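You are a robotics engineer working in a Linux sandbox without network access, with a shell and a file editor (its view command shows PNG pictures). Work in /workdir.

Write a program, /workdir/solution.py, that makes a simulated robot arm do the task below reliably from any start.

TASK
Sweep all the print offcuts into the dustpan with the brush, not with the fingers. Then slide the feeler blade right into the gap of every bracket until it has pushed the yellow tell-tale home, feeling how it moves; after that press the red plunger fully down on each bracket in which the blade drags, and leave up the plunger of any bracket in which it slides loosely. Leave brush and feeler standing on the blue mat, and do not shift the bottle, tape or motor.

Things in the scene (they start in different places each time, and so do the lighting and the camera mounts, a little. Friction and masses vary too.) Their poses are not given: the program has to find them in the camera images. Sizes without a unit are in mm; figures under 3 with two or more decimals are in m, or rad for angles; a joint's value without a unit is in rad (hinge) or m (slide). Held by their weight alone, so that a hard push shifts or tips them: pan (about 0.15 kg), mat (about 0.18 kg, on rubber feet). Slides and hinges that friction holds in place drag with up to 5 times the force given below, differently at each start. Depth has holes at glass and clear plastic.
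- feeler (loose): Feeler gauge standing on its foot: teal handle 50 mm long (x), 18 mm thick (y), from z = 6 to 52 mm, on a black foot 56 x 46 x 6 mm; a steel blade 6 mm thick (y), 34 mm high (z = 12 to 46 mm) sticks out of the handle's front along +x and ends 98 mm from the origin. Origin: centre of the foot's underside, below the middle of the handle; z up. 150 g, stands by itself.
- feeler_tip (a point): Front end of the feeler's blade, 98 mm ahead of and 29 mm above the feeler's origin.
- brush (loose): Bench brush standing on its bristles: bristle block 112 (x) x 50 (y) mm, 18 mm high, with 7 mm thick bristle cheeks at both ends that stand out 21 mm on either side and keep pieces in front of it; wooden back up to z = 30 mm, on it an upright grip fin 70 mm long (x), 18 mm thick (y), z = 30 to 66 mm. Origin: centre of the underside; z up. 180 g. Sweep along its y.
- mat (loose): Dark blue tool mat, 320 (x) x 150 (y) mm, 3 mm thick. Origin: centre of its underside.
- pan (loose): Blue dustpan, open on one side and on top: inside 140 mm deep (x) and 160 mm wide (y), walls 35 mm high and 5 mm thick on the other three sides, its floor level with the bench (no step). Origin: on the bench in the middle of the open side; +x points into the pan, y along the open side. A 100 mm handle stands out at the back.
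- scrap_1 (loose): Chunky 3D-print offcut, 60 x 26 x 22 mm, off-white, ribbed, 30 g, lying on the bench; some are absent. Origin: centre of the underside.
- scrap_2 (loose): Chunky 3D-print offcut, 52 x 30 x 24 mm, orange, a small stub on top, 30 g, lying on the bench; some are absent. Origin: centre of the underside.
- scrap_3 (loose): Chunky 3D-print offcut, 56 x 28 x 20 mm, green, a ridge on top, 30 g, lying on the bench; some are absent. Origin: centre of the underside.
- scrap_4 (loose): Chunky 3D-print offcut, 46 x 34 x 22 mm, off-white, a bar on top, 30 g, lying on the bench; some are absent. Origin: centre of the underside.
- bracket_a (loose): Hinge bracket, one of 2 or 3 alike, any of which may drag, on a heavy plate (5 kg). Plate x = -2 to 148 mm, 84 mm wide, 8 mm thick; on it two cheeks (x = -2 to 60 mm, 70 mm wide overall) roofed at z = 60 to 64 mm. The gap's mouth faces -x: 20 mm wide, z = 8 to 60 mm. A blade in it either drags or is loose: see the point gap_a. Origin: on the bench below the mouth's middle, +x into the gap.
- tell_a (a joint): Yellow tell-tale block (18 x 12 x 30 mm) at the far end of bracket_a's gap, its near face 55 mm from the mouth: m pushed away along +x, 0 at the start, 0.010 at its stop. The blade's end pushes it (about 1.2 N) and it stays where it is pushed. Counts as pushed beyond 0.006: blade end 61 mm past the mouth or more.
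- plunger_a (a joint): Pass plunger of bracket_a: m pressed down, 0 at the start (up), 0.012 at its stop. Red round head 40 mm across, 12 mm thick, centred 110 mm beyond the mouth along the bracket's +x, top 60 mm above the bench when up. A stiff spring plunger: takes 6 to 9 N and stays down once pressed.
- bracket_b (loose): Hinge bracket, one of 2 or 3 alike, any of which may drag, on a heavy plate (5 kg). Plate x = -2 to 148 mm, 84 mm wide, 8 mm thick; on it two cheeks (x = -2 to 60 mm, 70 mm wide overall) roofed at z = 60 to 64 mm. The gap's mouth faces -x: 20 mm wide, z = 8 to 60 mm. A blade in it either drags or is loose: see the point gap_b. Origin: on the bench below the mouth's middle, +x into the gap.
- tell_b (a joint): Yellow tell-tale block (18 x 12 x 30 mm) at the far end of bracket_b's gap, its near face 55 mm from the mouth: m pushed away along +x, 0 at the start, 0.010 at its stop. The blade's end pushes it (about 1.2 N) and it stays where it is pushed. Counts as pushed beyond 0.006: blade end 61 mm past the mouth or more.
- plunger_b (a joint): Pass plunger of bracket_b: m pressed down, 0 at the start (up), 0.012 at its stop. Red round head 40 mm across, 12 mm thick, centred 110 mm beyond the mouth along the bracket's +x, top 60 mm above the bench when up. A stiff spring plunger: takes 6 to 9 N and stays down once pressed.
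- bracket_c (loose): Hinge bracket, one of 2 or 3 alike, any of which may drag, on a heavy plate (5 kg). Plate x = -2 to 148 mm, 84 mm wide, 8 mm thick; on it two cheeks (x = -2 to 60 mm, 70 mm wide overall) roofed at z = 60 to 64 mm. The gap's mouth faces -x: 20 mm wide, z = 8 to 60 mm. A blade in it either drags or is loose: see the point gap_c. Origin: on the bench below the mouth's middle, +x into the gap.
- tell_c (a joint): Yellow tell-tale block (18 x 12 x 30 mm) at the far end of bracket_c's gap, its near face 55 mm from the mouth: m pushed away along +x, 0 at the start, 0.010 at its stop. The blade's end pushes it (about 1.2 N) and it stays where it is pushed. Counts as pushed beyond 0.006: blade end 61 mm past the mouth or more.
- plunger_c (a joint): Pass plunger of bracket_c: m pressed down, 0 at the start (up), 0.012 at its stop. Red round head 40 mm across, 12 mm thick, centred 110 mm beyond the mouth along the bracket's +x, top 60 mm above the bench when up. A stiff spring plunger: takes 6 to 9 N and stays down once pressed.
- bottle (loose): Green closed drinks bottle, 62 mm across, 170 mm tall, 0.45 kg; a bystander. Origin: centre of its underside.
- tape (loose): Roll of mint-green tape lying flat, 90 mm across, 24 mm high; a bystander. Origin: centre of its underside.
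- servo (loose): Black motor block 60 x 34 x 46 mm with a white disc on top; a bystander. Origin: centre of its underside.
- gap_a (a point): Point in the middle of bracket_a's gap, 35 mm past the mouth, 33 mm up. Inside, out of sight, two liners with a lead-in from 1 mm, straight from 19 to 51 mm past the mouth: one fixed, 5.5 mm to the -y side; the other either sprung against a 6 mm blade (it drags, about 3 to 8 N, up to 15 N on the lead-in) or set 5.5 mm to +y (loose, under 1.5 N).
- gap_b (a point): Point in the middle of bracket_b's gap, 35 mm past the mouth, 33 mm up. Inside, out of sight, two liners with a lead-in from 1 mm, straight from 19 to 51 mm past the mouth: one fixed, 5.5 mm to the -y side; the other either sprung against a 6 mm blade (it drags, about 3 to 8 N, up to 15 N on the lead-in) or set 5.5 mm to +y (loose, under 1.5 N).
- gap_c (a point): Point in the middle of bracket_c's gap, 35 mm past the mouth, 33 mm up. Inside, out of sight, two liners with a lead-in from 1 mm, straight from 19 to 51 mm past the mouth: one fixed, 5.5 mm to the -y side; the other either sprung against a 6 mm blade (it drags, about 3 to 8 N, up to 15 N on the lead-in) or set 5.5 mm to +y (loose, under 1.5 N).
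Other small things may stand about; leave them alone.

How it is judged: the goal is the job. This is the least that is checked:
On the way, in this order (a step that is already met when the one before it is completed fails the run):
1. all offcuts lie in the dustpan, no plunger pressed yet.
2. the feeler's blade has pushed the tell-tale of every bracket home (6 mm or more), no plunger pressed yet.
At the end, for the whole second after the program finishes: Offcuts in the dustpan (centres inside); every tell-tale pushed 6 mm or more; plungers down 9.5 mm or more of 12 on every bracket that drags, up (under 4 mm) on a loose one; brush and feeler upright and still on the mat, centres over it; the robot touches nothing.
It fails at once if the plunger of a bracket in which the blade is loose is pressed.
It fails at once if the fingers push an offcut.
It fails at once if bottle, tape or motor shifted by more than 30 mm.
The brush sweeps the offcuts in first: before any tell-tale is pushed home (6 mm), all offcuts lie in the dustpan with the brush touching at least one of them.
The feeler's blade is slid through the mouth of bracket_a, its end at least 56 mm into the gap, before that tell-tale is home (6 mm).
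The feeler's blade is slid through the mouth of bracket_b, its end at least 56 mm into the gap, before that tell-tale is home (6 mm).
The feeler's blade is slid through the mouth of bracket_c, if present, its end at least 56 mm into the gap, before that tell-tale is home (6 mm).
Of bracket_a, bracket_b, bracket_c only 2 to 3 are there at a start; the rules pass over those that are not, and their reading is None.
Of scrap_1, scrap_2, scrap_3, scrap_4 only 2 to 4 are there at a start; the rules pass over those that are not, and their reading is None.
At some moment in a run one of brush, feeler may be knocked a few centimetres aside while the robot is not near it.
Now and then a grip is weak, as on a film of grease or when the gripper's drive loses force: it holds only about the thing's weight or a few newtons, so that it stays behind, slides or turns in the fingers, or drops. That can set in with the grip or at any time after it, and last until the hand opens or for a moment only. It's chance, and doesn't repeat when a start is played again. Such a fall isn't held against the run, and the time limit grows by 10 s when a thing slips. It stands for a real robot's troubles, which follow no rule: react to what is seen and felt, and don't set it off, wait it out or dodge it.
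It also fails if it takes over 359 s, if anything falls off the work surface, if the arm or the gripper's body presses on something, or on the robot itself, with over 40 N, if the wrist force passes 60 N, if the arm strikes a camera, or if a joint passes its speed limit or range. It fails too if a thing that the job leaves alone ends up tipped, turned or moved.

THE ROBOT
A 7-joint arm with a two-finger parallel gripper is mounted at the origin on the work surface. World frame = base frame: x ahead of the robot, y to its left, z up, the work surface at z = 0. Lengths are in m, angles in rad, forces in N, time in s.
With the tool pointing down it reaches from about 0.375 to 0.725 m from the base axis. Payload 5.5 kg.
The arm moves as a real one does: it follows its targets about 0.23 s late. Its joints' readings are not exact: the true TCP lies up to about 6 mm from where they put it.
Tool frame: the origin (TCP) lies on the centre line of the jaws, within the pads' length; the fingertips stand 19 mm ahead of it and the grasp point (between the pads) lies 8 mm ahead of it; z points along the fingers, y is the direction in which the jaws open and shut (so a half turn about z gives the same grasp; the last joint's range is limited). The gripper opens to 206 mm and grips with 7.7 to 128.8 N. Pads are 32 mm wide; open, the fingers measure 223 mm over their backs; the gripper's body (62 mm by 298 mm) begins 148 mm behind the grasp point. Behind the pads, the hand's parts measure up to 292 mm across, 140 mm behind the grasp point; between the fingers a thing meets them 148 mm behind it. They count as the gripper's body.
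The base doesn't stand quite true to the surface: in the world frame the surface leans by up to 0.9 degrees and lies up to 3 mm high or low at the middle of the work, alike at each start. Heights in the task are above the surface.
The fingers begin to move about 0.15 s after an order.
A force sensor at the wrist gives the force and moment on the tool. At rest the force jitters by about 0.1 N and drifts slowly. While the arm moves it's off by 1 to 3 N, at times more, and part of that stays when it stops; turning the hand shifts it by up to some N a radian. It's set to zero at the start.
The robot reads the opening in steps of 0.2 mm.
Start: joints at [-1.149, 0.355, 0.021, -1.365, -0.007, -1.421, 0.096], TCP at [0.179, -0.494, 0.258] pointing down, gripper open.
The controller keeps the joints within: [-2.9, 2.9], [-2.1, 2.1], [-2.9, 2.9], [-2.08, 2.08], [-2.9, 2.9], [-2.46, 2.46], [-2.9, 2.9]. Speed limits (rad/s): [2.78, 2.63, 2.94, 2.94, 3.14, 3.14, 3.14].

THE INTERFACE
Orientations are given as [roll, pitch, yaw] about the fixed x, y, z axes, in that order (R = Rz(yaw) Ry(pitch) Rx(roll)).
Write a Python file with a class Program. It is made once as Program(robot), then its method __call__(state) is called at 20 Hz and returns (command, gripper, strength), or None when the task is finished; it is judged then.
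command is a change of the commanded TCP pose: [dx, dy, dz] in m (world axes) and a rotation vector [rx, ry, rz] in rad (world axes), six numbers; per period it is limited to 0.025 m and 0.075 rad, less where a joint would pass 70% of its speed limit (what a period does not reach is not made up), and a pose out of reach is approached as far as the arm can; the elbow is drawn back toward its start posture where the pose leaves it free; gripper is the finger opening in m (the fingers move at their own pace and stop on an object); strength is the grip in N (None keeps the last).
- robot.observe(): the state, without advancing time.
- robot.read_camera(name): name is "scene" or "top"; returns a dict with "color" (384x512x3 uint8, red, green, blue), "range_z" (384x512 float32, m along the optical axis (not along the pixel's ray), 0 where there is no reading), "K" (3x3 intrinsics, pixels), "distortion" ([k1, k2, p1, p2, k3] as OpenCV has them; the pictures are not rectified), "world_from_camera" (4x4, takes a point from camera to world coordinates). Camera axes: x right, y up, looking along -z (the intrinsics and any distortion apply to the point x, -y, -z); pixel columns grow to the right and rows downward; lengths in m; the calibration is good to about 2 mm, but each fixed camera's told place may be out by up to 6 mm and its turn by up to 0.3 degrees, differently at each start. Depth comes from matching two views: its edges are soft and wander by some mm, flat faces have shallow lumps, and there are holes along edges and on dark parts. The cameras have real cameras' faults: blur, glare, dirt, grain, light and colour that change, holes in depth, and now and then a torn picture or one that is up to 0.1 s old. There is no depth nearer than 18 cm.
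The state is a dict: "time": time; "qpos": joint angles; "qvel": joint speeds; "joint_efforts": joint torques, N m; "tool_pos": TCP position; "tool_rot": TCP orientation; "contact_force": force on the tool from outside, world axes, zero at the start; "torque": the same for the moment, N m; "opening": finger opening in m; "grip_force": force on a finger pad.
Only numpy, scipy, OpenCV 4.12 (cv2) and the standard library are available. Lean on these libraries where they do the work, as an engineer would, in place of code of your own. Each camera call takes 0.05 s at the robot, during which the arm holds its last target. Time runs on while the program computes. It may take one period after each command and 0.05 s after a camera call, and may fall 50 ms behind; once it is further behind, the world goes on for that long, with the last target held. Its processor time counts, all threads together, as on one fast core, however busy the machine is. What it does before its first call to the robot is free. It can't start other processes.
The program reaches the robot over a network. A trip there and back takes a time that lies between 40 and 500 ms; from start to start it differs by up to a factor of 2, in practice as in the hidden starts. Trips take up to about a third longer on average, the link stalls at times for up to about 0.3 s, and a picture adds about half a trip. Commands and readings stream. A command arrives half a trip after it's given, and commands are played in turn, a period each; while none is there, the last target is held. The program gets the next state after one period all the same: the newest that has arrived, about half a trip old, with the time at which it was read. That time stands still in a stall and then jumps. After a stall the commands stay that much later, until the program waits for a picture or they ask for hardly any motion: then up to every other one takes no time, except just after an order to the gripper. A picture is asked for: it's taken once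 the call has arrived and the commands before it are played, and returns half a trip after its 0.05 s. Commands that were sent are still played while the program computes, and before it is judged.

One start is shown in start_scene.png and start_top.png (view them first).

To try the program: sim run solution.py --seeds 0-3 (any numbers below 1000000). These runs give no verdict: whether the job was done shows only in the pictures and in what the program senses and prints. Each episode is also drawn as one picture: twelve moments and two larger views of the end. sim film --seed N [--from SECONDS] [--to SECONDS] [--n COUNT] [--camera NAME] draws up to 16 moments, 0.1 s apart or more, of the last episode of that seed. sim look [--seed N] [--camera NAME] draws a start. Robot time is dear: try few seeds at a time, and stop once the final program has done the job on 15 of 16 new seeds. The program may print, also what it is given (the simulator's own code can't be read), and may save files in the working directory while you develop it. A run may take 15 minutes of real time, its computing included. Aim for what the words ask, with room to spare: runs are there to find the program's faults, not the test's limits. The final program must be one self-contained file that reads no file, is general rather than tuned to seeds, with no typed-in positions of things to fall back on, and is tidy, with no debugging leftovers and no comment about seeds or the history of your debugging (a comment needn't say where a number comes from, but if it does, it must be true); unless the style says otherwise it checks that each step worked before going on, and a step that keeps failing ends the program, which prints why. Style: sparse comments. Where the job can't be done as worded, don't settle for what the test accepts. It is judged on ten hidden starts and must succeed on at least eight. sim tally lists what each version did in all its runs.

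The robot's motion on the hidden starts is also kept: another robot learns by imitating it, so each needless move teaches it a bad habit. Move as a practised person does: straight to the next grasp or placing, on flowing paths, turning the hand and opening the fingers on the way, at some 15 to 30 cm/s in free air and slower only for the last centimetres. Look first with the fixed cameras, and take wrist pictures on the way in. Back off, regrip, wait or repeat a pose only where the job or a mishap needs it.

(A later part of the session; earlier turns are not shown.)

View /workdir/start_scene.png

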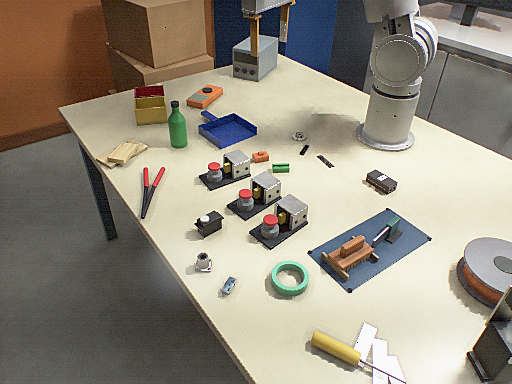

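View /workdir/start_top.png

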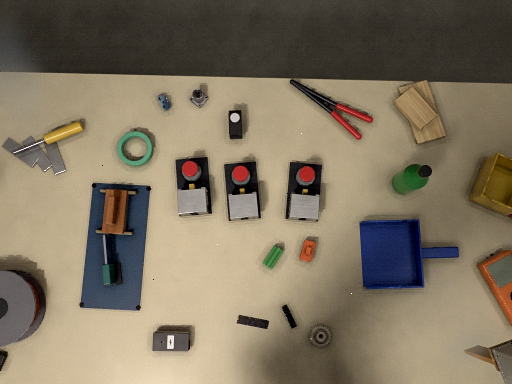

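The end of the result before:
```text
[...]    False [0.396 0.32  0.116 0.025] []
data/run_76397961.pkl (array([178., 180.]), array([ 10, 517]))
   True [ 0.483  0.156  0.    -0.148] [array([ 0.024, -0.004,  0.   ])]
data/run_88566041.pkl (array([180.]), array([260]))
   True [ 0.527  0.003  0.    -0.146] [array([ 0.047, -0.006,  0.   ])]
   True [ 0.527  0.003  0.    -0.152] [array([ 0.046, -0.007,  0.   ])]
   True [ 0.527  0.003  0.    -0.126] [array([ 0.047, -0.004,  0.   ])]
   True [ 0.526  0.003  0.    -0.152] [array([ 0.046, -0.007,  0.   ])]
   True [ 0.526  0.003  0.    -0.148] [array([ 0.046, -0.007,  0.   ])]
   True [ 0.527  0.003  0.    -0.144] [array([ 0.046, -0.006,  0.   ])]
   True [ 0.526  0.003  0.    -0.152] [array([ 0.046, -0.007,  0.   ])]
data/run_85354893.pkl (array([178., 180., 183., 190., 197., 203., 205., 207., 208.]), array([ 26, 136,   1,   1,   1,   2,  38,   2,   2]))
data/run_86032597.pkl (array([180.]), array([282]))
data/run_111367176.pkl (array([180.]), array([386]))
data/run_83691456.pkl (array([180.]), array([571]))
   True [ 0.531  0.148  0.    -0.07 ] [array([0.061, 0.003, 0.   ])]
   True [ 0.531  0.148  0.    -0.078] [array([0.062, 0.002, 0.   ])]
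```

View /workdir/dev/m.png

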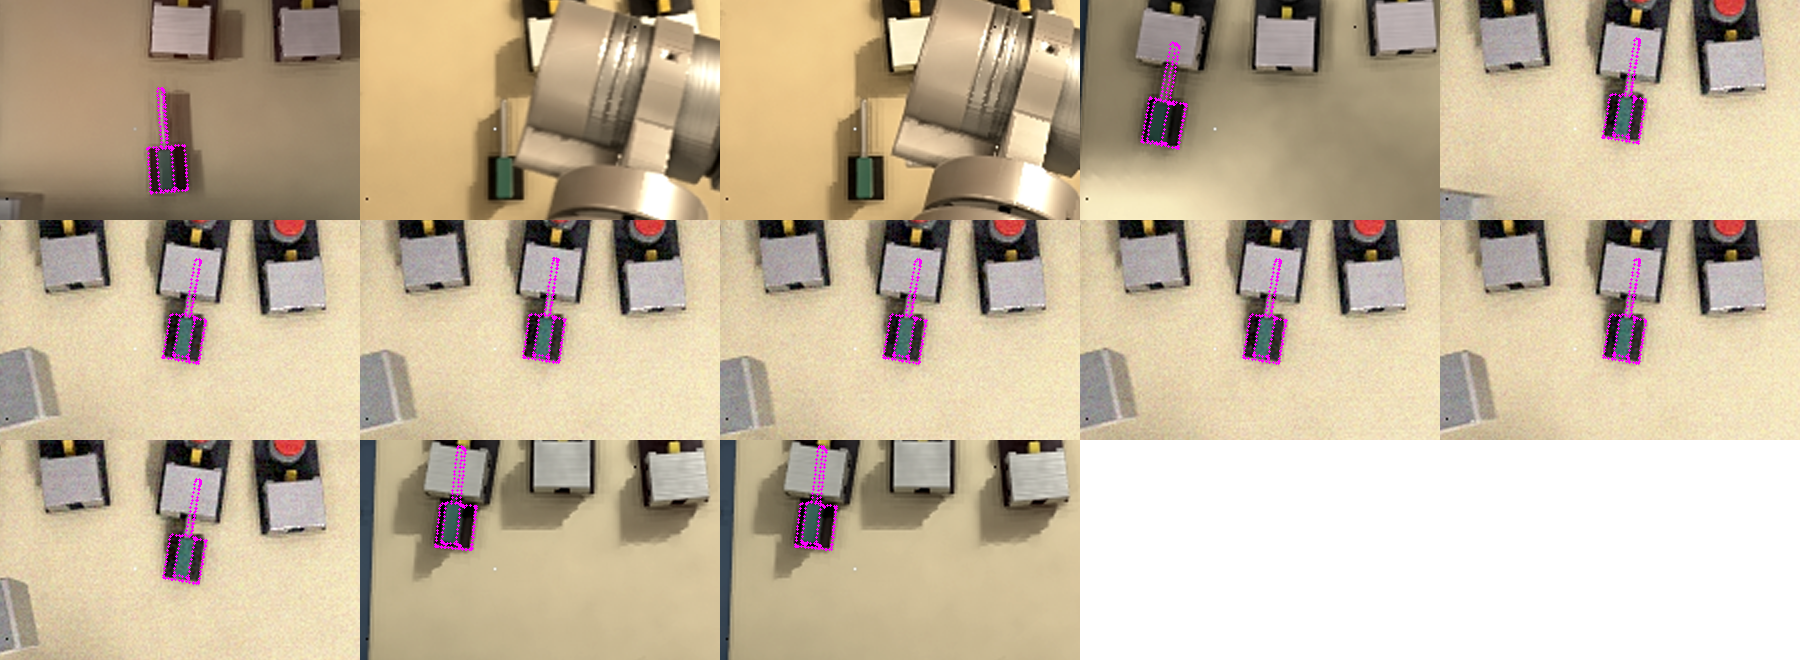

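```bash
cd /workdir; cat dev/p4_job.py; awk 'length>120{print FILENAME": "FNR": "length}' dev/p[1-4]*.py
```

```bash
cd /workdir; cat dev/p1_vision.py
```

```text


# ---------------------------------------------------------------- the job

JAWS_OPEN = 56 * MM
HANDLE = 18 * MM
LIGHT_GRIP = 12
SWEEP_HEIGHT = 8 * MM
CARRY_HEIGHT = 10 * MM

BLADE_END = 98 * MM
GAUGE_HEIGHT = 8 * MM
GAUGE_SIDE = -2 * MM  # the blade runs close along the fixed liner
STAND_OFF = -20 * MM
HOME_DEPTH = 65 * MM
PLUNGER_TRAVEL = 12 * MM
RUB = 0.65  # drag for each newton of sideways force, when the blade leans on a liner


@dataclass
class Tool:
    name: str
    shape: Shape
    grasp: np.ndarray  # where the fingertips should go, in the tool's frame
    strength: float  # low enough for the tool to slide before the wrist is overloaded
    hold: np.ndarray = None  # where they are
    pose: np.ndarray = None
    end_of_mat: int = 1

    @property
    def flying(self):
        """The hand's height at which the tool clears the brackets and the other tool."""
        return self.grasp[2] + 84 * MM

    def hand_at(self, pose):
        return offset(pose, *self.hold)

    def in_hand(self, hand):
        return offset(hand, *-self.hold)


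class Program:
    def __init__(self, robot):
        self.robot = robot
        self.arm = None
        self.brush = Tool("brush", BRUSH, np.array([0, 0, 42]) * MM, 16)
        self.feeler = Tool("feeler", FEELER, np.array([-4, 0, 19]) * MM, 27)
        self.tools = (self.brush, self.feeler)
        self.rng = np.random.default_rng(0)
        self.stroke, self.strokes_made = None, 0
        self.drags = {}
        self.aim, self.lift = GAUGE_SIDE, GAUGE_HEIGHT
        self.steps = self.job()

    def __call__(self, state):
        try:
            if self.arm is None:
                self.cameras = Cameras(self.robot)
                self.arm = Arm(self.cameras, state)
            self.arm.sense(state)
            next(self.steps)
        except StopIteration:
            return None
        except Failure as reason:
            print(f"Stopped: {reason}.")
            return None
        return self.arm.command()

    def job(self):
        self.survey()
        self.plan_sweep()
        yield from self.approach_brush()
        view = yield from self.use(self.brush, self.sweep)
        if not self.spot(self.feeler, [view]):
            yield from self.step_aside_and_find(self.feeler)
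        for _ in range(3):
            view = yield from self.use(self.feeler, self.gauge_all)
            if self.tell_tales_home(view):
                break
        else:
            raise Failure("a tell-tale will not go home")
        for index, drags in sorted(self.drags.items()):
            if drags:
                yield from self.press(self.brackets[index])
        yield from self.tidy()
        print("Done.")

    # ---- looking

    def survey(self):
        for attempts_left in (2, 1, 0):
            try:
                return self.find_everything(self.cameras.views)
            except Failure:
                if not attempts_left:
                    raise
                self.cameras.views = [self.cameras.look("top"), self.cameras.look("scene")]

    def find_everything(self, views):
        self.mat, self.pan = find_mat_and_pan(views)
        self.mat[3], self.pan[3] = wrap(self.mat[3], np.pi), wrap(self.pan[3])
        self.brackets = sorted(find_brackets(views), key=lambda pose: np.linalg.norm((pose - self.mat)[:2]))
        if len(self.brackets) < 2:
            raise Failure("fewer than two brackets are seen")
        fixtures = [(BRACKET, pose) for pose in self.brackets]
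        self.cameras.register(fixtures + [(MAT, self.mat), (PAN, self.pan)])
        for tool, swing in ((self.brush, np.pi / 2), (self.feeler, np.pi)):
            tool.pose = find_tool(tool.shape, views, at_height(self.mat, MAT_TOP), 0.2, swing, fixtures)
            if tool.pose is None:
                raise Failure(f"the {tool.name} is not seen")
        self.brush.end_of_mat = 1 if local(self.mat, self.brush.pose - self.feeler.pose + self.mat)[0] > 0 else -1
        self.feeler.end_of_mat = -self.brush.end_of_mat
        low, tall = (apart_from(self.things(), points, 14 * MM) for points in raised(views[0]))
        way = self.mat - self.pan
        along, across, _ = local(np.append(self.pan[:3], np.arctan2(way[1], way[0])), low).T
        lane = in_workspace(low) & (along > -0.14) & (along < np.hypot(*way[:2]) - 0.075) & (abs(across) < 0.11)
        self.offcuts = find_offcuts(views, low[lane])
        if len(self.offcuts) < 2:
            raise Failure("fewer than two offcuts are seen")
        self.offcut_count = len(self.offcuts)
        self.clutter = np.r_[low[~lane], tall[tall[:, 2] < 0.2]]

    def things(self, but=None):
        return ([(BRACKET, pose) for pose in self.brackets] + [(PAN_WALLS, self.pan)]
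                + [(tool.shape, tool.pose) for tool in self.tools if tool is not but])

    def floorplan(self, tool, extra=()):
        return Floorplan([*self.things(but=tool), *extra], self.clutter)

    def spot(self, tool, views, radius=0.09, swing=0.9):
        """Update where the tool stands; False if it is not seen."""
        blade_may_be_hidden = tool is self.feeler and not self.on_mat(tool.pose, -30 * MM)
        pose = find_tool(FEELER_HANDLE if blade_may_be_hidden else tool.shape, views, self.standing(tool.pose), radius, swing,
                         [(BRACKET, bracket) for bracket in self.brackets])
        if pose is not None:
            tool.pose = self.standing(pose)
        return pose is not None

    def standing(self, pose):
        return at_height(pose, MAT_TOP if self.on_mat(pose, 0) else 0)

    def find_again(self, tool):
        """Lift the hand and look; away from the mat the brackets hide the tool from the side camera."""
        if self.on_mat(tool.pose):
            yield from self.arm.move((at_height(self.arm.target, 0.12), BRISK))
            if self.spot(tool, [self.cameras.look("scene")]) and self.on_mat(tool.pose):
                return
        yield from self.step_aside_and_find(tool)

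    def step_aside_and_find(self, tool):
        """Take the hand out of both cameras' way and look for the tool."""
        bearing = np.arctan2(tool.pose[1], tool.pose[0])
        bearing += -0.8 if bearing > 0.3 else 0.6
        vantage = np.array([0.5 * np.cos(bearing), 0.5 * np.sin(bearing), 0.13, self.arm.target[3]])
        yield from self.arm.move(*self.arm.legs_over(vantage, vantage[2]))
        for radius, swing in ((0.1, 0.9), (0.2, np.pi / 2), (0.3, np.pi / 2)):
            if self.spot(tool, [self.cameras.look("top"), self.cameras.look("scene")], radius, swing):
                return
        raise Failure(f"the {tool.name} is not to be seen standing upright")

    # ---- handling the tools

    def use(self, tool, work):
        """Pick the tool up, do the work and put it back; after a mishap, carry on with a new grip."""
        for _ in range(6):
            try:
                yield from self.pick(tool)
                yield from work()
                return (yield from self.put_back(tool))
            except Mishap as mishap:
                print(f"Taking the {tool.name} again: {mishap}.")
                yield from self.abandon(tool)
                yield from self.find_again(tool)
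        raise Failure(f"the {tool.name} keeps coming to grief")

    def approach_brush(self):
        self.arm.jaws = JAWS_OPEN
        self.brush.pose[3] = wrap(self.brush.pose[3], np.pi)
        yield from self.arm.move(*self.arm.legs_over(self.brush.pose, 0.11))
        views = [self.cameras.look("scene")]
        if not self.spot(self.brush, views):
            yield from self.step_aside_and_find(self.brush)
        self.spot(self.feeler, views)
        if self.floorplan(self.brush).clearance(BRUSH, resample(self.stroke, 60)).min() < 6 * MM:
            self.plan_sweep()

    def pick(self, tool):
        arm = self.arm
        if tool is self.feeler and (bracket := self.bracket_around_blade()) is not None:
            tool.pose = offset(bracket, x=local(bracket, tool.pose)[0], y=GAUGE_SIDE, z=GAUGE_HEIGHT / 2)
        tool.pose[3] = wrap(tool.pose[3], np.pi if tool is self.brush else 2 * np.pi)
        grasp = offset(tool.pose, *tool.grasp)
        arm.jaws, arm.strength = JAWS_OPEN, tool.strength
        yield from arm.move(*arm.legs_over(grasp), (offset(grasp, z=0.015), BRISK), (grasp, 0.08))
        yield from arm.settle(4 * MM)
        arm.jaws = 0.0
        yield from arm.wait(lambda: arm.opening < HANDLE + 0.8 * MM)
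        yield
        if abs(arm.opening - HANDLE) > 1.2 * MM:
            raise Mishap("the fingers missed its handle")
        arm.gripped = HANDLE
        arm.target = at_height(arm.target, arm.pose[2])
        tool.hold = local(tool.pose, arm.pose) * (1, 0, 1)
        if not arm.bias.any() and tool is self.brush:
            self.calibrate_on_brush()

    def calibrate_on_brush(self):
        """The closing fingers have centred the brush, which shows where the hand really is."""
        believed = at_height(self.brush.in_hand(self.arm.pose), self.brush.pose[2])
        poses = np.array([offset(believed, y=y * MM) for y in np.arange(-14, 14.1, 0.25)])
        scores = self.cameras.look("scene").edge_scorer(BRUSH, believed)(poses)
        print('calib', local(believed, poses[scores.argmax()])[1], scores[::8].round(2))
        self.arm.correct(poses[scores.argmax()] - believed)

    def carry_legs(self, tool, goal):
        """Legs that take the tool to the goal: low where the way is clear, else over what is in it."""
        start = tool.in_hand(self.arm.target)
        floorplan = self.floorplan(tool, [(OFFCUTS[name], pose) for name, pose in self.offcuts.items()])
        for room in np.array([0, 12, 24, 36]) * MM:
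            knots = np.array([start, offset(start, x=-room), offset(goal, x=-room), goal])
            poses = resample(knots, 60)
            if np.hypot(poses[:, 0], poses[:, 1]).min() < REACH[0] + 0.01:
                break
            clearance = floorplan.clearance(tool.shape, poses)
            if clearance.min() >= max(min(14 * MM, clearance[0] - 2 * MM, clearance[-1] - 2 * MM), 5 * MM):
                return [(tool.hand_at(at_height(knot, CARRY_HEIGHT)), speed)
                        for knot, speed in zip(knots[:3], (0.035, 0.1, 0.22))]
        return self.arm.legs_over(tool.hand_at(goal), tool.flying)

    def free_spot(self, tool):
        """A place on the mat, toward the tool's own end and clear of the other tool."""
        floorplan = self.floorplan(tool)
        ideal = np.array([(95 if tool is self.feeler else 85) * MM * tool.end_of_mat, 0])
        places = np.array(list(itertools.product(np.arange(-125, 126, 5), np.arange(-45, 46, 5)))) * MM
        poses = np.array([offset(self.mat, x, y, MAT_TOP) for x, y in places])
        poses[:, 3] += np.pi * round((self.arm.target[3] - self.mat[3]) / np.pi)
        other = self.feeler if tool is self.brush else self.brush
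        cost = np.hypot(*(places - ideal).T) + 8 * np.maximum(20 * MM - floorplan.clearance(tool.shape, poses), 0)
        cost += np.hypot(*(poses - other.pose).T[:2]) < 0.06
        cost += np.hypot(*poses.T[:2]) > REACH[1] - 0.01
        return poses[cost.argmin()]

    def put_back(self, tool):
        """Stand the tool on the mat. Gives a top view, taken while the fingers open."""
        arm = self.arm
        spot = self.free_spot(tool)
        hand = tool.hand_at(offset(spot, z=0.5 * MM))
        hovering = arm.target[2] > hand[2] + 0.05 and np.hypot(*(arm.target - hand)[:2]) < 0.06
        legs = [(at_height(hand, arm.target[2]), BRISK)] if hovering else self.carry_legs(tool, spot)
        arm.strength = LIGHT_GRIP
        yield from arm.move(*legs, (offset(hand, z=8 * MM), BRISK), (hand, 0.04))
        yield from arm.settle(3 * MM)
        tool.pose = spot
        arm.gripped, arm.jaws = None, JAWS_OPEN
        yield
        view = self.cameras.look("top")
        yield from self.await_open()
        return view

    def await_open(self):
        if not (yield from self.arm.wait(lambda: self.arm.opening > HANDLE + 10 * MM, 3.0)):
            raise Failure("the fingers do not open")

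    def abandon(self, tool):
        arm = self.arm
        if arm.gripped:
            tool.pose = tool.in_hand(arm.pose)
        if arm.pose[2] > 0.06:
            arm.target = at_height(arm.target, max(arm.target[2], arm.pose[2] + 10 * MM))
        elif np.linalg.norm((arm.target - arm.pose)[:3]) < 35 * MM:
            arm.target = arm.pose + np.append(arm.force, 0) * 0.08 * MM
        arm.gripped, arm.jaws = None, JAWS_OPEN
        yield from self.await_open()

    # ---- sweeping

    def plan_sweep(self):
        if self.strokes_made == 7:
            raise Failure("some offcuts will not go into the dustpan")
        self.stroke = plan_stroke(self.offcuts, self.pan, self.brackets, self.floorplan(self.brush), self.rng)

    def sweep(self):
        arm, brush = self.arm, self.brush
        while True:
            legs = (yield from self.make_stroke()) if self.stroke is not None else arm.legs_over(arm.target, brush.flying)
            yield from arm.move(*legs, (at_height(brush.hand_at(self.free_spot(brush)), brush.flying), FAST))
            if self.swept():
                return
            self.plan_sweep()

    def make_stroke(self):
        """Sweep as planned. Gives the legs that back off and lead up the swept lane."""
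        arm, brush = self.arm, self.brush
        knots = [brush.hand_at(at_height(knot, SWEEP_HEIGHT)) for knot in self.stroke]
        try:
            yield from arm.move(*self.carry_legs(brush, self.stroke[0]), (offset(knots[0], z=8 * MM), 0.14),
                                (knots[0], 0.06), *[(knot, 0.14) for knot in knots[1:]], skim=True)
            yield from arm.settle(8 * MM)
        finally:
            if not self.on_mat(brush.in_hand(arm.pose)):
                self.stroke, self.strokes_made = None, self.strokes_made + 1
        back = -np.sign(local(knots[-2], knots[-1])[1])
        clear = offset(arm.target, y=back * 25 * MM, z=35 * MM)
        lane = offset(at_height(self.pan, brush.flying), x=-0.6 * np.hypot(*(self.mat - self.pan)[:2]))
        lane[3] = clear[3] / 2
        return [(clear, BRISK), (at_height(0.8 * clear + 0.2 * lane, lane[2]), FAST), (lane, FAST)]

    def swept(self):
        """Look where the offcuts, the pan and the feeler are now."""
        for attempt in range(3):
            views = [self.cameras.look(name) for name in (("top", "scene") if attempt else ("top",))]
            self.pan, _ = refine(PAN, refine(PAN, self.pan, views, 36 * MM, 0.2, 0.6, 5)[0], views, 5 * MM, 0.04)
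            self.spot(self.feeler, views)
            low = raised(views[0])[0]
            low = apart_from(self.things(but=self.brush), low[in_workspace(low)], 5 * MM)
            low = low[KDTree(self.clutter[:, :2]).query(low[:, :2], distance_upper_bound=0.02)[0] > 12 * MM]
            low = apart_from([(BRACKET, pose) for pose in self.brackets] + [(MAT, self.mat)], low, 10 * MM)
            strays = len(apart_from([(PAN, self.pan)], low, 15 * MM)) > 60
            self.offcuts = find_offcuts(views, low, min(self.offcut_count + strays, len(OFFCUTS)))
            if all(in_pan(self.pan, pose) for pose in self.offcuts.values()):
                if len(self.offcuts) >= self.offcut_count and not strays:
                    return True
            elif attempt:
                return False
        if len(self.offcuts) < (self.offcut_count if strays else 1):
            raise Failure("the offcuts cannot be made out")
        return True

    # ---- gauging

    def bracket_around_blade(self):
        for bracket in self.brackets:
            depth, side, _ = local(bracket, offset(self.feeler.pose, x=BLADE_END))
            if -4 * MM < depth < 85 * MM and abs(side) < 15 * MM:
                return bracket
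        return None

    def blade_at(self, bracket, depth):
        """The hand's pose with the blade's end this far past the mouth."""
        return self.feeler.hand_at(offset(bracket, depth - BLADE_END, self.aim, self.lift))

    def blade_depth(self, bracket):
        return local(bracket, self.feeler.in_hand(self.arm.pose))[0] + BLADE_END

    def gauge_all(self):
        arm = self.arm
        if (bracket := self.bracket_around_blade()) is not None:
            self.lift = GAUGE_HEIGHT
            yield from arm.move((offset(arm.target, z=5 * MM), 0.015), (self.blade_at(bracket, STAND_OFF), 0.05),
                                skim=True)
            yield from arm.settle(8 * MM)
        for index, bracket in enumerate(self.brackets):
            if index in self.drags:
                continue
            start = self.blade_at(bracket, STAND_OFF)
            yield from arm.move(*self.carry_legs(self.feeler, self.feeler.in_hand(start)), (start, 0.1), skim=True)
            verdict = yield from self.gauge(bracket)
            if verdict is None:
                self.aim += 1 * MM
                verdict = yield from self.gauge(bracket)
            if verdict is None:
                raise Mishap("the feel of the gap is unclear")
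            self.drags[index] = verdict
            print(f"Bracket {index + 1} {'drags' if verdict else 'is loose'}.")
        self.spot(self.brush, [self.cameras.look("scene")])

    def tell_tales_home(self, view):
        """Forget the verdict on any bracket whose tell-tale is seen not to be home."""
        for index, bracket in enumerate(self.brackets):
            end = tell_tale_end(view, bracket)
            print("tell", end)
            if end is not None and end < 80.5 * MM:
                print(f"The tell-tale of bracket {index + 1} is not home.")
                del self.drags[index]
        return len(self.drags) == len(self.brackets)

    def feel(self, bracket, zero):
        """Ease the blade away from sideways pressure. Gives its depth, the push against it, that pressure."""
        along, side, _ = self.arm.force @ spin(bracket[3]) - zero
        depth = self.blade_depth(bracket)
        if self.arm.force[2] > 16:
            raise Mishap("it has sunk in the fingers")
        if depth > -3 * MM and not self.arm.stale:
            self.aim += np.clip(side - np.clip(side, -0.3, 0.3), -6, 6) * 0.65 * MM * DT
        if depth < 15 * MM:
            self.lift = min(self.lift + self.arm.relief(), GAUGE_HEIGHT + 4 * MM)
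        return depth, -along, side

    def gauge(self, bracket):
        """Slide the blade home and out again. True if it drags, False if loose, None if unclear."""
        arm = self.arm
        free, inward, outward = deque(maxlen=6), [], []
        goal, speed = STAND_OFF, 0.0
        while True:
            if self.blade_depth(bracket) < -7 * MM or not free:
                free.append(arm.force @ spin(bracket[3]))
            zero = np.median(free, axis=0)
            depth, push, side = self.feel(bracket, zero)
            inward.append((depth, push, side))
            earlier = [p for d, p, _ in inward if depth - 3.5 * MM < d < depth - 1.5 * MM]
            stiffening = push - np.median(earlier) if earlier else 0
            if depth > HOME_DEPTH - 9 * MM and stiffening > (4 if depth > HOME_DEPTH - 4.5 * MM else 7.5):
                break
            if push > np.interp(depth / MM, [-2, 4, 45, 55], [8, 22, 25, 32]):
                self.aim += np.clip(side * MM, -3 * MM, 3 * MM) if depth < 8 * MM else 0
                arm.target = self.blade_at(bracket, depth - 8 * MM)
                yield from arm.move((self.blade_at(bracket, STAND_OFF), 0.06))
                yield from arm.settle(4 * MM)
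                raise Mishap("the blade jammed")
            if depth > HOME_DEPTH + 8 * MM or goal > HOME_DEPTH + 20 * MM:
                raise Mishap("it gave way before the blade was home")
            wanted = np.interp(goal / MM, [-12, -6, 6, 12, 53, 62], [40, 24, 24, 40, 40, 9]) * MM
            speed = 0.0 if arm.stale > 1 else min(wanted, speed + 0.25 * DT)
            goal += speed * DT
            arm.target = self.blade_at(bracket, goal)
            yield from arm.tick()
        print("stop", round(depth * 1000, 1), round(push, 1))
        felt_aim = local(bracket, self.feeler.in_hand(arm.pose))[1]
        goal, speed = depth, 0.02
        for _ in range(round(6 / DT)):
            speed = min(speed + 0.3 * DT, 0.055, 6 * (goal - STAND_OFF) + 0.01)
            goal = max(goal - speed * DT, STAND_OFF)
            arm.target = self.blade_at(bracket, goal)
            yield from arm.tick()
            depth, push, side = self.feel(bracket, zero)
            outward.append((depth, -push, side))
            if goal == STAND_OFF and depth < -4 * MM:
                break
        if depth > -4 * MM or sum(pull > abs(lean) + 2.5 for place, pull, lean in outward if place < 9 * MM) > 1:
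            raise Mishap("the blade hung back in the gap")
        self.aim = felt_aim
        return self.judge(np.array(inward), np.array(outward))

    @staticmethod
    def judge(inward, outward):
        """Drag on the straight part of the liners, both ways, less what leaning on a liner explains."""
        parts = [run[(run[:, 0] > 27 * MM) & (run[:, 0] < 48 * MM)] for run in (inward, outward)]
        if min(map(len, parts)) < 2:
            return None
        drag = np.array([np.median(part[:, 1]) for part in parts])
        lean = np.array([np.median(part[:, 2]) for part in parts])
        print("drag", drag.round(1), "lean", lean.round(1))
        if drag.min() > 2.2 and (drag - 0.9 * abs(lean)).max() > 2.5:
            return True
        unexplained = drag - RUB * np.clip(lean, 0, 8)
        return False if unexplained.mean() < 1.4 and unexplained.max() < 2.0 else None

    # ---- finishing

    def press(self, bracket):
        """Push the plunger down with the shut fingers until its stop is felt."""
        arm = self.arm
        head = offset(bracket, *PLUNGER)
        above = offset(head, z=13 * MM)
        for arm.target in arm.path(arm.legs_over(head) + [(above, 0.12)]):
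            if arm.target[2] > 0.08 and np.hypot(*(arm.target - self.feeler.pose)[:2]) > 0.03:
                arm.jaws = 0.0
            yield
        for _ in range(3):
            free, touched, last_free = deque(maxlen=5), None, arm.pose[2]
            for _ in range(round(8 / DT)):
                height = arm.pose[2]
                if height > above[2] or not free:
                    free.append(arm.force[2])
                load = arm.force[2] - np.median(free)
                if load < 3.5:
                    touched, last_free = None, height
                elif touched is None:
                    touched = (height + min(last_free, height + 2 * MM)) / 2
                bottom = (last_free if touched is None else touched) - PLUNGER_TRAVEL
                home = load > 11.5 and height < bottom + 1.5 * MM
                if home or load > 25 or height < head[2] - 24 * MM:
                    break
                # The target runs ahead of the readings, so it has to slow down by its own distance to the stop.
                speed = np.clip((arm.target[2] - bottom - 1.5 * MM) / 0.25, 0, 14 * MM)
                if touched is not None and not arm.stale:
                    speed = max(speed, 2.5 * MM)
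                arm.target = offset(arm.target, z=-speed * DT)
                yield
            print("press", touched, height - bottom, load)
            arm.target = at_height(arm.target, arm.pose[2] + 2 * MM)
            if home:
                return
            yield from arm.move((offset(above, z=6 * MM), 0.08))
        raise Failure("a plunger will not go down")

    def tidy(self):
        """Lift the hand clear, see that both tools stand well on the mat, and put back any that does not."""
        for _ in range(4):
            yield from self.arm.move((at_height(self.arm.target, 0.13), BRISK))
            view = self.cameras.look("scene")
            for tool in self.tools:
                if not self.spot(tool, [view]):
                    yield from self.step_aside_and_find(tool)
                if not self.on_mat(tool.pose):
                    print(f"The {tool.name} has been knocked aside.")
                    yield from self.use(tool, tuple)
                    break
            else:
                return
        raise Failure("the tools do not stay on the mat")

    def on_mat(self, pose, spare=20 * MM):
        return MAT.holds(local(self.mat, pose), -spare, axes=2)
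dev/p2_sweep.py: 69: 123
dev/p4_job.py: 133: 126
dev/p4_job.py: 285: 122
```

```text
"""Sweep the offcuts into the dustpan, gauge each bracket, press the plungers of those that drag.

Poses are in the bench frame (z = height above the bench): [x, y, z, yaw] for things and the hand.
"""
import itertools
from collections import deque
from dataclasses import dataclass
from functools import partial

import cv2
import numpy as np
from scipy import sparse
from scipy.spatial import KDTree
from scipy.spatial.transform import Rotation

cv2.setNumThreads(1)

MM = 0.001
DT = 0.05
REACH = (0.375, 0.725)
MAT_TOP = 3 * MM
PLUNGER = np.array([110, 0, 60]) * MM


class Failure(Exception):
    """The job cannot go on."""


class Mishap(Exception):
    """The tool is not in the hand as it should be and has to be picked up afresh."""


def wrap(angle, period=2 * np.pi):
    return (angle + period / 2) % period - period / 2


def spin(yaw):
    c, s = np.cos(yaw), np.sin(yaw)
    return np.array([[c, -s, 0], [s, c, 0], [0, 0, 1]])


def offset(pose, x=0.0, y=0.0, z=0.0, yaw=0.0):
    """The pose moved along its own axes."""
    return pose + np.append(spin(pose[3]) @ (x, y, z), yaw)


def local(pose, points):
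    """Points in the frame of the pose."""
    return (np.asarray(points)[..., :3] - pose[:3]) @ spin(pose[3])


def at_height(pose, z):
    return np.array([pose[0], pose[1], z, pose[3]])


# ---------------------------------------------------------------- vision

class Shape:
    """A thing made of boxes (x0, x1, y0, y1, z0, z1 in mm), sampled for matching with pictures."""

    def __init__(self, boxes, step, disc=None, ground=True):
        boxes = np.array(boxes, float).reshape(-1, 3, 2)
        self.low, self.high = boxes[..., 0] * MM, boxes[..., 1] * MM
        tops, air, rims, tangents = [], [], [], []
        for box in boxes:
            ticks = [a + (b - a) * (np.arange(n) + 0.5) / n
                     for (a, b), n in zip(box, np.ceil(np.ptp(box, axis=1) / step).astype(int))]
            top = box[2, 1]
            if top > 18 or ground:
                tops += itertools.product(ticks[0], ticks[1], [top])
            if top > 18:
                air += itertools.product(ticks[0], box[1] + (-9, 9), [top - 4])
                air += itertools.product(box[0] + (-9, 9), ticks[1], [top - 4])
            for axis in range(3):
                spans = [ticks[k] if k == axis else box[k] + (-0.05, 0.05) for k in range(3)]
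                points = list(itertools.product(*spans))
                rims += points
                tangents += [np.eye(3)[axis]] * len(points)
        if disc:
            x, radius, z = disc
            for a in np.linspace(0, 2 * np.pi, 24, endpoint=False):
                rims.append((x + radius * np.cos(a), radius * np.sin(a), z))
                tangents.append((-np.sin(a), np.cos(a), 0))
                tops.append((x + radius * np.cos(a) / 2, radius * np.sin(a) / 2, z))
        tops, air = np.array(tops) * MM, np.reshape(air, (-1, 3)) * MM
        self.tops = tops[~self.hidden(tops + (0, 0, MM), np.array([0, 0, 9.0]))]
        self.air = air[~self.holds(air, 6 * MM)]
        # Depth smears narrow, tall parts, which then seem lower than they are.
        self.slack = np.float32(np.maximum(np.r_[0.3 * self.tops[:, 2], 0 * self.air[:, 2]], 8 * MM))
        self.rims, self.tangents = np.array(rims) * MM, np.array(tangents)
        self.outline = np.unique(self.rims.round(3) * (1, 1, 0), axis=0)

    def holds(self, points, margin, axes=3):
        """Which points lie within the margin of the shape; with axes=2, as seen from above."""
        p = points[..., None, :axes]
        return ((p > self.low[:, :axes] - margin) & (p < self.high[:, :axes] + margin)).all(-1).any(-1)

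    def hidden(self, points, eye):
        ray = (eye - points + 1e-9)[:, None]
        a, b = (self.low - points[:, None]) / ray, (self.high - points[:, None]) / ray
        return (np.maximum(a, b).min(-1) > np.maximum(np.minimum(a, b).max(-1), 0)).any(-1)


BRUSH = Shape([(-56, 56, -25, 25, 0, 30), (-35, 35, -9, 9, 30, 66),
               (-56, -49, -46, 46, 0, 18), (49, 56, -46, 46, 0, 18)], step=7)
FEELER_BOXES = [(-28, 28, -23, 23, 0, 6), (-25, 25, -9, 9, 6, 52), (25, 98, -3, 3, 12, 46)]
FEELER = Shape(FEELER_BOXES, step=5, ground=False)
FEELER_HANDLE = Shape(FEELER_BOXES[:2], step=4, ground=False)
BRACKET = Shape([(-2, 148, -42, 42, 0, 8), (-1, 58, -35, 35, 8, 64)], step=10, disc=(110, 20, 60))
PAN_SIDES = [(0, 145, -85, -80, 0, 35), (0, 145, 80, 85, 0, 35), (140, 145, -80, 80, 0, 35),
             (145, 245, -13, 13, 25, 35)]
PAN = Shape(PAN_SIDES + [(0, 140, -80, 80, 0, 0.5)], step=12)
PAN_WALLS = Shape(PAN_SIDES, step=4)
MAT = Shape([(-160, 160, -75, 75, 0, 3)], step=14)
OFFCUT_SIZES = {"orange": (52, 30, 24), "green": (56, 28, 20),
                "long": (60, 26, 22), "wide": (46, 34, 22)}
OFFCUTS = {name: Shape([(-a / 2, a / 2, -b / 2, b / 2, 0, h)], step=6)
           for name, (a, b, h) in OFFCUT_SIZES.items()}


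def carry_points(poses, points, shift=True):
    """Coordinates (each poses x points) of a thing's points at several poses."""
    poses, points = np.float32(poses), np.float32(points)
    c, s = np.cos(poses[:, 3:]), np.sin(poses[:, 3:])
    x, y, z = points.T
    turned = np.stack([c * x - s * y, s * x + c * y, np.broadcast_to(z, (len(poses), len(z)))])
    return turned + poses.T[:3, :, None] if shift else turned


class View:
    """One or more pictures from a camera, with the camera's pose in the bench frame."""

    def __init__(self, frames, pose):
        self.K = np.array(frames[0]["K"], float)
        colors = np.float32([f["color"] for f in frames])
        depths = np.float32([f["range_z"] for f in frames])
        self.color = colors.mean(0)
        self.depth = depths.sum(0) / np.maximum((depths > 0).sum(0), 1).astype(np.float32)
        distortion = np.array(frames[0]["distortion"], float)
        if distortion.any():
            maps = cv2.initUndistortRectifyMap(self.K, distortion, None, self.K,
                                               self.depth.shape[::-1], cv2.CV_32FC1)
            self.color = cv2.remap(self.color, *maps, cv2.INTER_LINEAR)
            self.depth = cv2.remap(self.depth, *maps, cv2.INTER_NEAREST)
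        soft = cv2.GaussianBlur(np.sqrt(self.color + 8), (0, 0), 0.7)
        gx, gy = (cv2.Sobel(soft, cv2.CV_32F, *d, scale=1 / 8) for d in ((1, 0), (0, 1)))
        self.slopes = cv2.merge([cv2.transform(g, np.ones((1, 3))) for g in (gx * gx, gx * gy, gy * gy)])
        self.mount(pose)

    def mount(self, pose):
        self.pose, self.eye = pose, pose[:3, 3]
        self.lens = np.float32(self.K @ np.diag([1, -1, -1]) @ np.linalg.inv(pose)[:3])
        v, u = np.indices(self.depth.shape, np.float32)
        pixels = cv2.merge([u * self.depth, v * self.depth, self.depth])
        self.points = cv2.transform(pixels, np.c_[np.linalg.inv(self.lens[:, :3]), self.eye])
        self.points[self.depth == 0] = np.nan

    def bench_color(self):
        points = self.points[::6, ::6]
        return np.median(self.color[::6, ::6][in_workspace(points) & (abs(points[..., 2]) < 4 * MM)], axis=0) + 1

    def project(self, xyz):
        u, v, d = np.tensordot(self.lens[:, :3], np.float32(xyz), 1)
        d = d + self.lens[2, 3]
        return (u + self.lens[0, 3]) / d, (v + self.lens[1, 3]) / d, d

    def sample(self, image, xyz):
        u, v, _ = self.project(xyz)
        return cv2.remap(image, u, v, cv2.INTER_LINEAR)

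    def depth_score(self, shape, poses):
        """Near 1 where the thing's top faces are seen with free air around them."""
        u, v, d = self.project(carry_points(poses, np.r_[shape.tops, shape.air]))
        seen = cv2.remap(self.depth, u, v, cv2.INTER_NEAREST)
        beyond, n = seen - d, len(shape.tops)
        slack = np.where(beyond > 0, shape.slack, np.float32(8 * MM))
        agree = 1 / (1 + np.square(beyond / slack))
        score = (agree[:, :n] - 0.5 * (1 - agree[:, :n]) * (beyond[:, :n] > 0)).mean(1)
        if len(shape.air):
            score -= 0.6 * (np.maximum(agree[:, n:], 0.5 * (beyond[:, n:] < 0)) * (seen[:, n:] > 0)).mean(1)
        return score

    def edge_scorer(self, shape, pose):
        """A function that rates poses close to this one by the picture's edges along the outline."""
        shown = ~shape.hidden(shape.rims, local(pose, self.eye))
        rims, tangents = shape.rims[shown], shape.tangents[shown]
        u0, v0, _ = self.project(carry_points([pose], rims))
        u1, v1, _ = self.project(carry_points([pose], rims + tangents * MM))
        length = np.hypot(u1 - u0, v1 - v0)[0] + 1e-6
        tx, ty, weight = (u1 - u0) / length, (v1 - v0) / length, length / length.sum()

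        def score(poses):
            xx, xy, yy = np.moveaxis(self.sample(self.slopes, carry_points(poses, rims)), -1, 0)
            along = np.maximum(xx * tx * tx + 2 * xy * tx * ty + yy * ty * ty, 0)
            edge = np.maximum(np.sqrt(np.maximum(xx + yy - along, 0)) - np.sqrt(along), 0)
            return edge / (edge + 1.5) @ weight
        return score


def climb(score, pose, span, turn, first=3):
    """Coarse-to-fine grid search in x, y and yaw."""
    for cells, scale in ((first, 1.0), (2, 0.75 / first), (1, 0.24 / first), (1, 0.12 / first)):
        ticks = np.linspace(-scale, scale, 2 * cells + 1)
        poses = pose + np.array(list(itertools.product(ticks * span, ticks * span, [0], ticks * turn)))
        scores = score(poses)
        pose = poses[scores.argmax()]
    return pose, float(scores.max())


def refine(shape, pose, views, span=8 * MM, turn=0.12, depth_weight=0.25, first=3):
    scorers = [view.edge_scorer(shape, pose) for view in views]

    def score(poses):
        return np.mean([edges(poses) + depth_weight * view.depth_score(shape, poses)
                        for edges, view in zip(scorers, views)], axis=0)
    return climb(score, pose, span, turn, first)


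def search(shape, views, points, anchor, yaws, z=0.0, grid=7 * MM):
    """Poses that put the shape's anchor on one of the points, and their depth scores, best first."""
    points = points[abs(points[..., 2] - z - anchor[2]) < 10 * MM]
    spots = np.unique(np.round(points[:, :2] / grid), axis=0) * grid
    if not len(spots):
        return np.zeros((0, 4)), np.zeros(0)
    poses = np.concatenate([np.c_[spots - (spin(yaw) @ anchor)[:2], np.tile((z, yaw), (len(spots), 1))]
                            for yaw in yaws])
    scores = np.concatenate([np.mean([view.depth_score(shape, part) for view in views], axis=0)
                             for part in np.array_split(poses, 1 + len(poses) // 100)])
    order = np.argsort(-scores)
    return poses[order], scores[order]


def in_workspace(points):
    radius = np.hypot(points[..., 0], points[..., 1])
    return (radius > REACH[0] - 0.03) & (radius < REACH[1] + 0.05) & (points[..., 0] > abs(points[..., 1]) / 2)


def bench_plane(view):
    """Coefficients of z = a x + b y + c."""
    points = view.points[::3, ::3]
    points = np.float64(points[in_workspace(points) & (abs(points[..., 2]) < 0.03)])
    if len(points) < 300:
        raise Failure("the bench is not seen")
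    rows = np.c_[points[:, :2], np.ones(len(points))]
    keep = np.ones(len(points), bool)
    for band in (8, 5, 4, 4):
        plane = np.linalg.lstsq(rows[keep], points[keep, 2], rcond=None)[0]
        keep = abs(rows @ plane - points[:, 2]) < band * MM
    return plane


def plane_normal(plane):
    normal = np.array([-plane[0], -plane[1], 1])
    return normal / np.linalg.norm(normal)


def find_brackets(views):
    view = views[0]
    poses, scores = search(BRACKET, [view], view.points[in_workspace(view.points)], PLUNGER,
                           np.arange(-15, 15) * np.pi / 15, grid=12 * MM)
    if not (scores > 0.3).any():
        return []
    poses = poses[scores > 0.3]
    red, green, _ = np.transpose([v.sample(v.color, carry_points(poses, [PLUNGER]))[:, 0] / v.bench_color()
                                  for v in views])
    poses = poses[(red > 1.2 * green).any(1)]
    found = []
    while len(found) < 3 and len(poses):
        rough, _ = refine(BRACKET, poses[0], [view], 12 * MM, 0.15, 1.0, first=4)
        pose, _ = refine(BRACKET, rough, [view], 5 * MM, 0.06, 0.1)
        if view.depth_score(BRACKET, [pose])[0] > 0.38:
            found.append(pose)
        poses = poses[np.hypot(*(carry_points(poses, [PLUNGER])[:2, :, 0].T - offset(pose, *PLUNGER)[:2]).T) > 0.06]
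    return found


def flat_patches(view):
    """(middle pose, length, width in mm) of large flat areas that are bluer or darker than the bench."""
    flat = (abs(view.points[..., 2]) < 12 * MM) & (np.hypot(view.points[..., 0], view.points[..., 1]) < REACH[1] + 0.15)
    red, green, blue = cv2.split(np.float32((cv2.GaussianBlur(view.color, (0, 0), 1) + 4) / view.bench_color()))
    masks = [blue > ratio * red for ratio in (1.1, 1.22, 1.45, 1.85)] + [green < level for level in (0.5, 0.7, 0.9)]
    for mask in masks:
        mask = cv2.morphologyEx(np.uint8(flat & mask), cv2.MORPH_CLOSE, np.ones((3, 3)))
        _, labels, stats, _ = cv2.connectedComponentsWithStats(cv2.morphologyEx(mask, cv2.MORPH_OPEN, np.ones((5, 5))))
        for label in 1 + np.flatnonzero(stats[1:, cv2.CC_STAT_AREA] > 700):
            (x, y), sides, angle = cv2.minAreaRect(view.points[(labels == label) & flat][:, :2] / MM)
            yield np.array([x * MM, y * MM, 0, np.radians(angle + 90 * (sides[1] > sides[0]))]), max(sides), min(sides)


def find_mat_and_pan(views):
    mats, pans = [], []
    for middle, long, wide in itertools.chain(*map(flat_patches, views)):
        if 280 < long < 360 and 120 < wide < 190:
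            mats.append(middle)
        elif long < 190 and wide > 110:
            pans += [offset(offset(middle, yaw=k * np.pi / 2), x=-0.068) for k in range(4)]
    if pans:
        pans = np.array(pans)[np.argsort(-views[0].depth_score(PAN, pans))[:4]]
    found = []
    for name, shape, guesses in (("mat", MAT, mats), ("dustpan", PAN, pans)):
        fits = [refine(shape, pose, views[:1], 12 * MM, 0.08, first=4) for pose in guesses[:5]]
        pose, score = max(fits, key=lambda fit: fit[1], default=(None, 0))
        if score < 0.25:
            raise Failure(f"the {name} is not seen")
        found.append(pose)
    return found


def find_tool(shape, views, near, radius, swing, others):
    """Pose of the upright brush or feeler within radius and swing of a pose, or None."""
    seeds = []
    for view in views:
        around = np.hypot(view.points[..., 0] - near[0], view.points[..., 1] - near[1]) < radius
        red, green, _ = (cv2.blur(view.color, (3, 3))[around] / view.bench_color()).T
        seeds.append(view.points[around][red > green if shape is BRUSH else green > 1.08 * red])
    seeds = np.concatenate(seeds)
    anchor = np.array([0, 0, shape.high[:, 2].max() - 5 * MM])
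    poses, _ = search(shape, views, apart_from(others, seeds[seeds[:, 2] > 0.03], 10 * MM), anchor,
                      near[3] + np.arange(-swing, swing, 0.15), near[2])
    guesses = []
    while len(poses) and len(guesses) < 2:
        guesses.append(refine(shape, poses[0], views, 10 * MM, 0.16, 0.6, first=4)[0])
        poses = poses[(abs(poses - guesses[-1]) > (8 * MM, 8 * MM, 1, 0.2)).any(1)]
    guesses += [np.append(pose[:3], near[3]) for pose in guesses[:1]]
    fits = [refine(shape, pose, views, 6 * MM, 0.09, 0.1, first=4) for pose in guesses + [near]]
    pose, _ = max(fits, key=lambda fit: fit[1] + 0.15 * views[0].depth_score(shape, [fit[0]])[0])
    solid = max(climb(partial(view.depth_score, shape), pose, 5 * MM, 0.05, first=1)[1] for view in views)
    return pose if solid > 0.22 else None


def tell_tale_end(view, bracket):
    """How far past the mouth the yellow block ends, or None if the top view doesn't show it."""
    depths = np.arange(61, 88, 0.5) * MM
    face = [(depth, y * MM, 49 * MM) for depth in depths for y in range(-4, 5)]
    color = view.sample(view.color, carry_points([bracket], face)).reshape(len(depths), -1, 3).mean(1)
    red, green, blue = (color / view.bench_color()).T
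    yellow = (red + green) / 2 - blue + 0.3 * green
    covered = (view.sample(view.points, carry_points([bracket], face))[..., 2] > 0.1).any()
    if covered or np.ptp(yellow) < 0.1:
        return None
    peak = yellow.argmax()
    return depths[peak + np.sum(np.cumprod(yellow[peak:] > (yellow.max() + yellow.min()) / 2)) - 1]


def raised(view):
    """Points of low things that stand on the bench, and points of taller ones."""
    height = cv2.GaussianBlur(np.nan_to_num(view.points[..., 2]), (0, 0), 1.0)
    tall = cv2.dilate(np.uint8(height > 42 * MM), np.ones((9, 9))) > 0
    solid = cv2.morphologyEx(np.uint8((height > 11 * MM) & (view.depth > 0)), cv2.MORPH_OPEN, np.ones((3, 3))) > 0
    return view.points[solid & ~tall], view.points[solid & tall]


def apart_from(things, points, margin):
    for shape, pose in things:
        points = points[~shape.holds(local(pose, points), margin, axes=2)]
    return points


def find_offcuts(views, points, most=len(OFFCUTS)):
    """The offcuts that account for the raised points, as a dict of name: pose."""
    top = views[0]
    color = cv2.GaussianBlur(top.color, (0, 0), 0.7) + 1
    red, green, _ = np.moveaxis(color / top.bench_color(), -1, 0)
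    blue = (color[..., 2] > 1.25 * color[..., 0]) & (color[..., 2] > 1.08 * color[..., 1])
    masks = {"orange": red > 1.2 * green, "green": (green > 1.15 * red) & ~blue}
    white = ~(blue | masks["orange"] | masks["green"]) & (top.points[..., 2] > 9 * MM)
    if len(points):
        points = points[top.sample(np.float32(blue), points.T[:, None])[0] < 0.5]
    spots = np.unique(np.round(points[:, :2] / (5 * MM)), axis=0) * 5 * MM
    poses = np.array([(x, y, 0, yaw) for x, y in spots for yaw in np.arange(12) * np.pi / 12])
    if len(points) < 40:
        return {}
    scores = {}
    for name, shape in OFFCUTS.items():
        mask = np.float32(masks.get(name, white))
        scores[name] = (top.depth_score(shape, poses) + top.sample(mask, carry_points(poses, shape.tops)).mean(1)
                        - 0.3 * top.sample(mask, carry_points(poses, shape.air)).mean(1))
    probes = np.moveaxis(carry_points(poses, OFFCUTS["green"].tops[::3]), 0, -1)
    found = {}
    while len(found) < most and len(points) > 40:
        best = max(score.max() for score in scores.values())
        if best < 0.45:
            break
        fits = {name: refine(OFFCUTS[name], poses[score.argmax()], views, 6 * MM, 0.25, 0.3)
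                for name, score in scores.items() if score.max() > best - 0.15}
        name = max(fits, key=lambda name: fits[name][1])
        found[name] = fits[name][0]
        del scores[name]
        overlap = OFFCUTS[name].holds(local(found[name], probes), 0, axes=2).mean(1)
        scores = {other: score - 3 * overlap for other, score in scores.items()}
        points = apart_from([(OFFCUTS[name], found[name])], points, 6 * MM)
    return found


class Cameras:
    """The two fixed cameras, levelled on the bench and brought into agreement with each other."""

    def __init__(self, robot):
        self.robot = robot
        shots = [(name, robot.read_camera(name)) for name in ("top", "scene", "top")]
        self.views = []
        for name in ("top", "scene"):
            frames = [frame for key, frame in shots if key == name]
            self.views.append(View(frames, np.array(frames[0]["world_from_camera"], float)))
        planes = [bench_plane(view) for view in self.views]
        plane, middle = np.mean(planes, axis=0), np.mean(REACH)
        level = np.clip(plane @ (middle, 0, 1), -3 * MM, 3 * MM)
        self.tilt = Rotation.align_vectors(plane_normal(plane), [0, 0, 1])[0]
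        self.origin = np.array([middle, 0, level]) - self.tilt.apply([middle, 0, 0])
        for view, own in zip(self.views, planes):
            pose = np.eye(4)
            pose[:3, :3] = Rotation.align_vectors([0, 0, 1], plane_normal(own))[0].as_matrix() @ view.pose[:3, :3]
            pose[:2, 3] = self.tilt.inv().apply(view.eye - self.origin)[:2]
            pose[2, 3] = (view.eye - (0, 0, own[2])) @ plane_normal(own)
            view.mount(pose)

    def register(self, things):
        """Shift the side camera until it sees the (shape, pose) pairs where the top camera does."""
        scene = self.views[1]
        centre = np.append(np.mean([pose[:3] for _, pose in things], axis=0), 0)
        for span in (20 * MM, 4 * MM):
            scorers = [(scene.edge_scorer(shape, pose), pose, pose[:3] - centre[:3]) for shape, pose in things]

            def score(moves):
                return np.sum([edges(np.c_[carry_points(moves, [arm])[..., 0].T + centre[:3], moves[:, 3] + pose[3]])
                               for edges, pose, arm in scorers], axis=0)
            best = np.zeros(4)
            if span > 10 * MM:
                ticks = np.arange(-span, span, 2.5 * MM)
                moves = np.array(list(itertools.product(ticks, ticks, [0], [0])))
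                best = moves[score(moves).argmax()]
            best, _ = climb(score, best, 3 * MM, 0.012)
            pose = scene.pose.copy()
            pose[:3, :3] = spin(-best[3]) @ pose[:3, :3]
            pose[:3, 3] = spin(-best[3]) @ (scene.eye - centre[:3] - best[:3]) + centre[:3]
            scene.mount(pose)

    def look(self, name):
        return View([self.robot.read_camera(name)], self.views[name == "scene"].pose)
```

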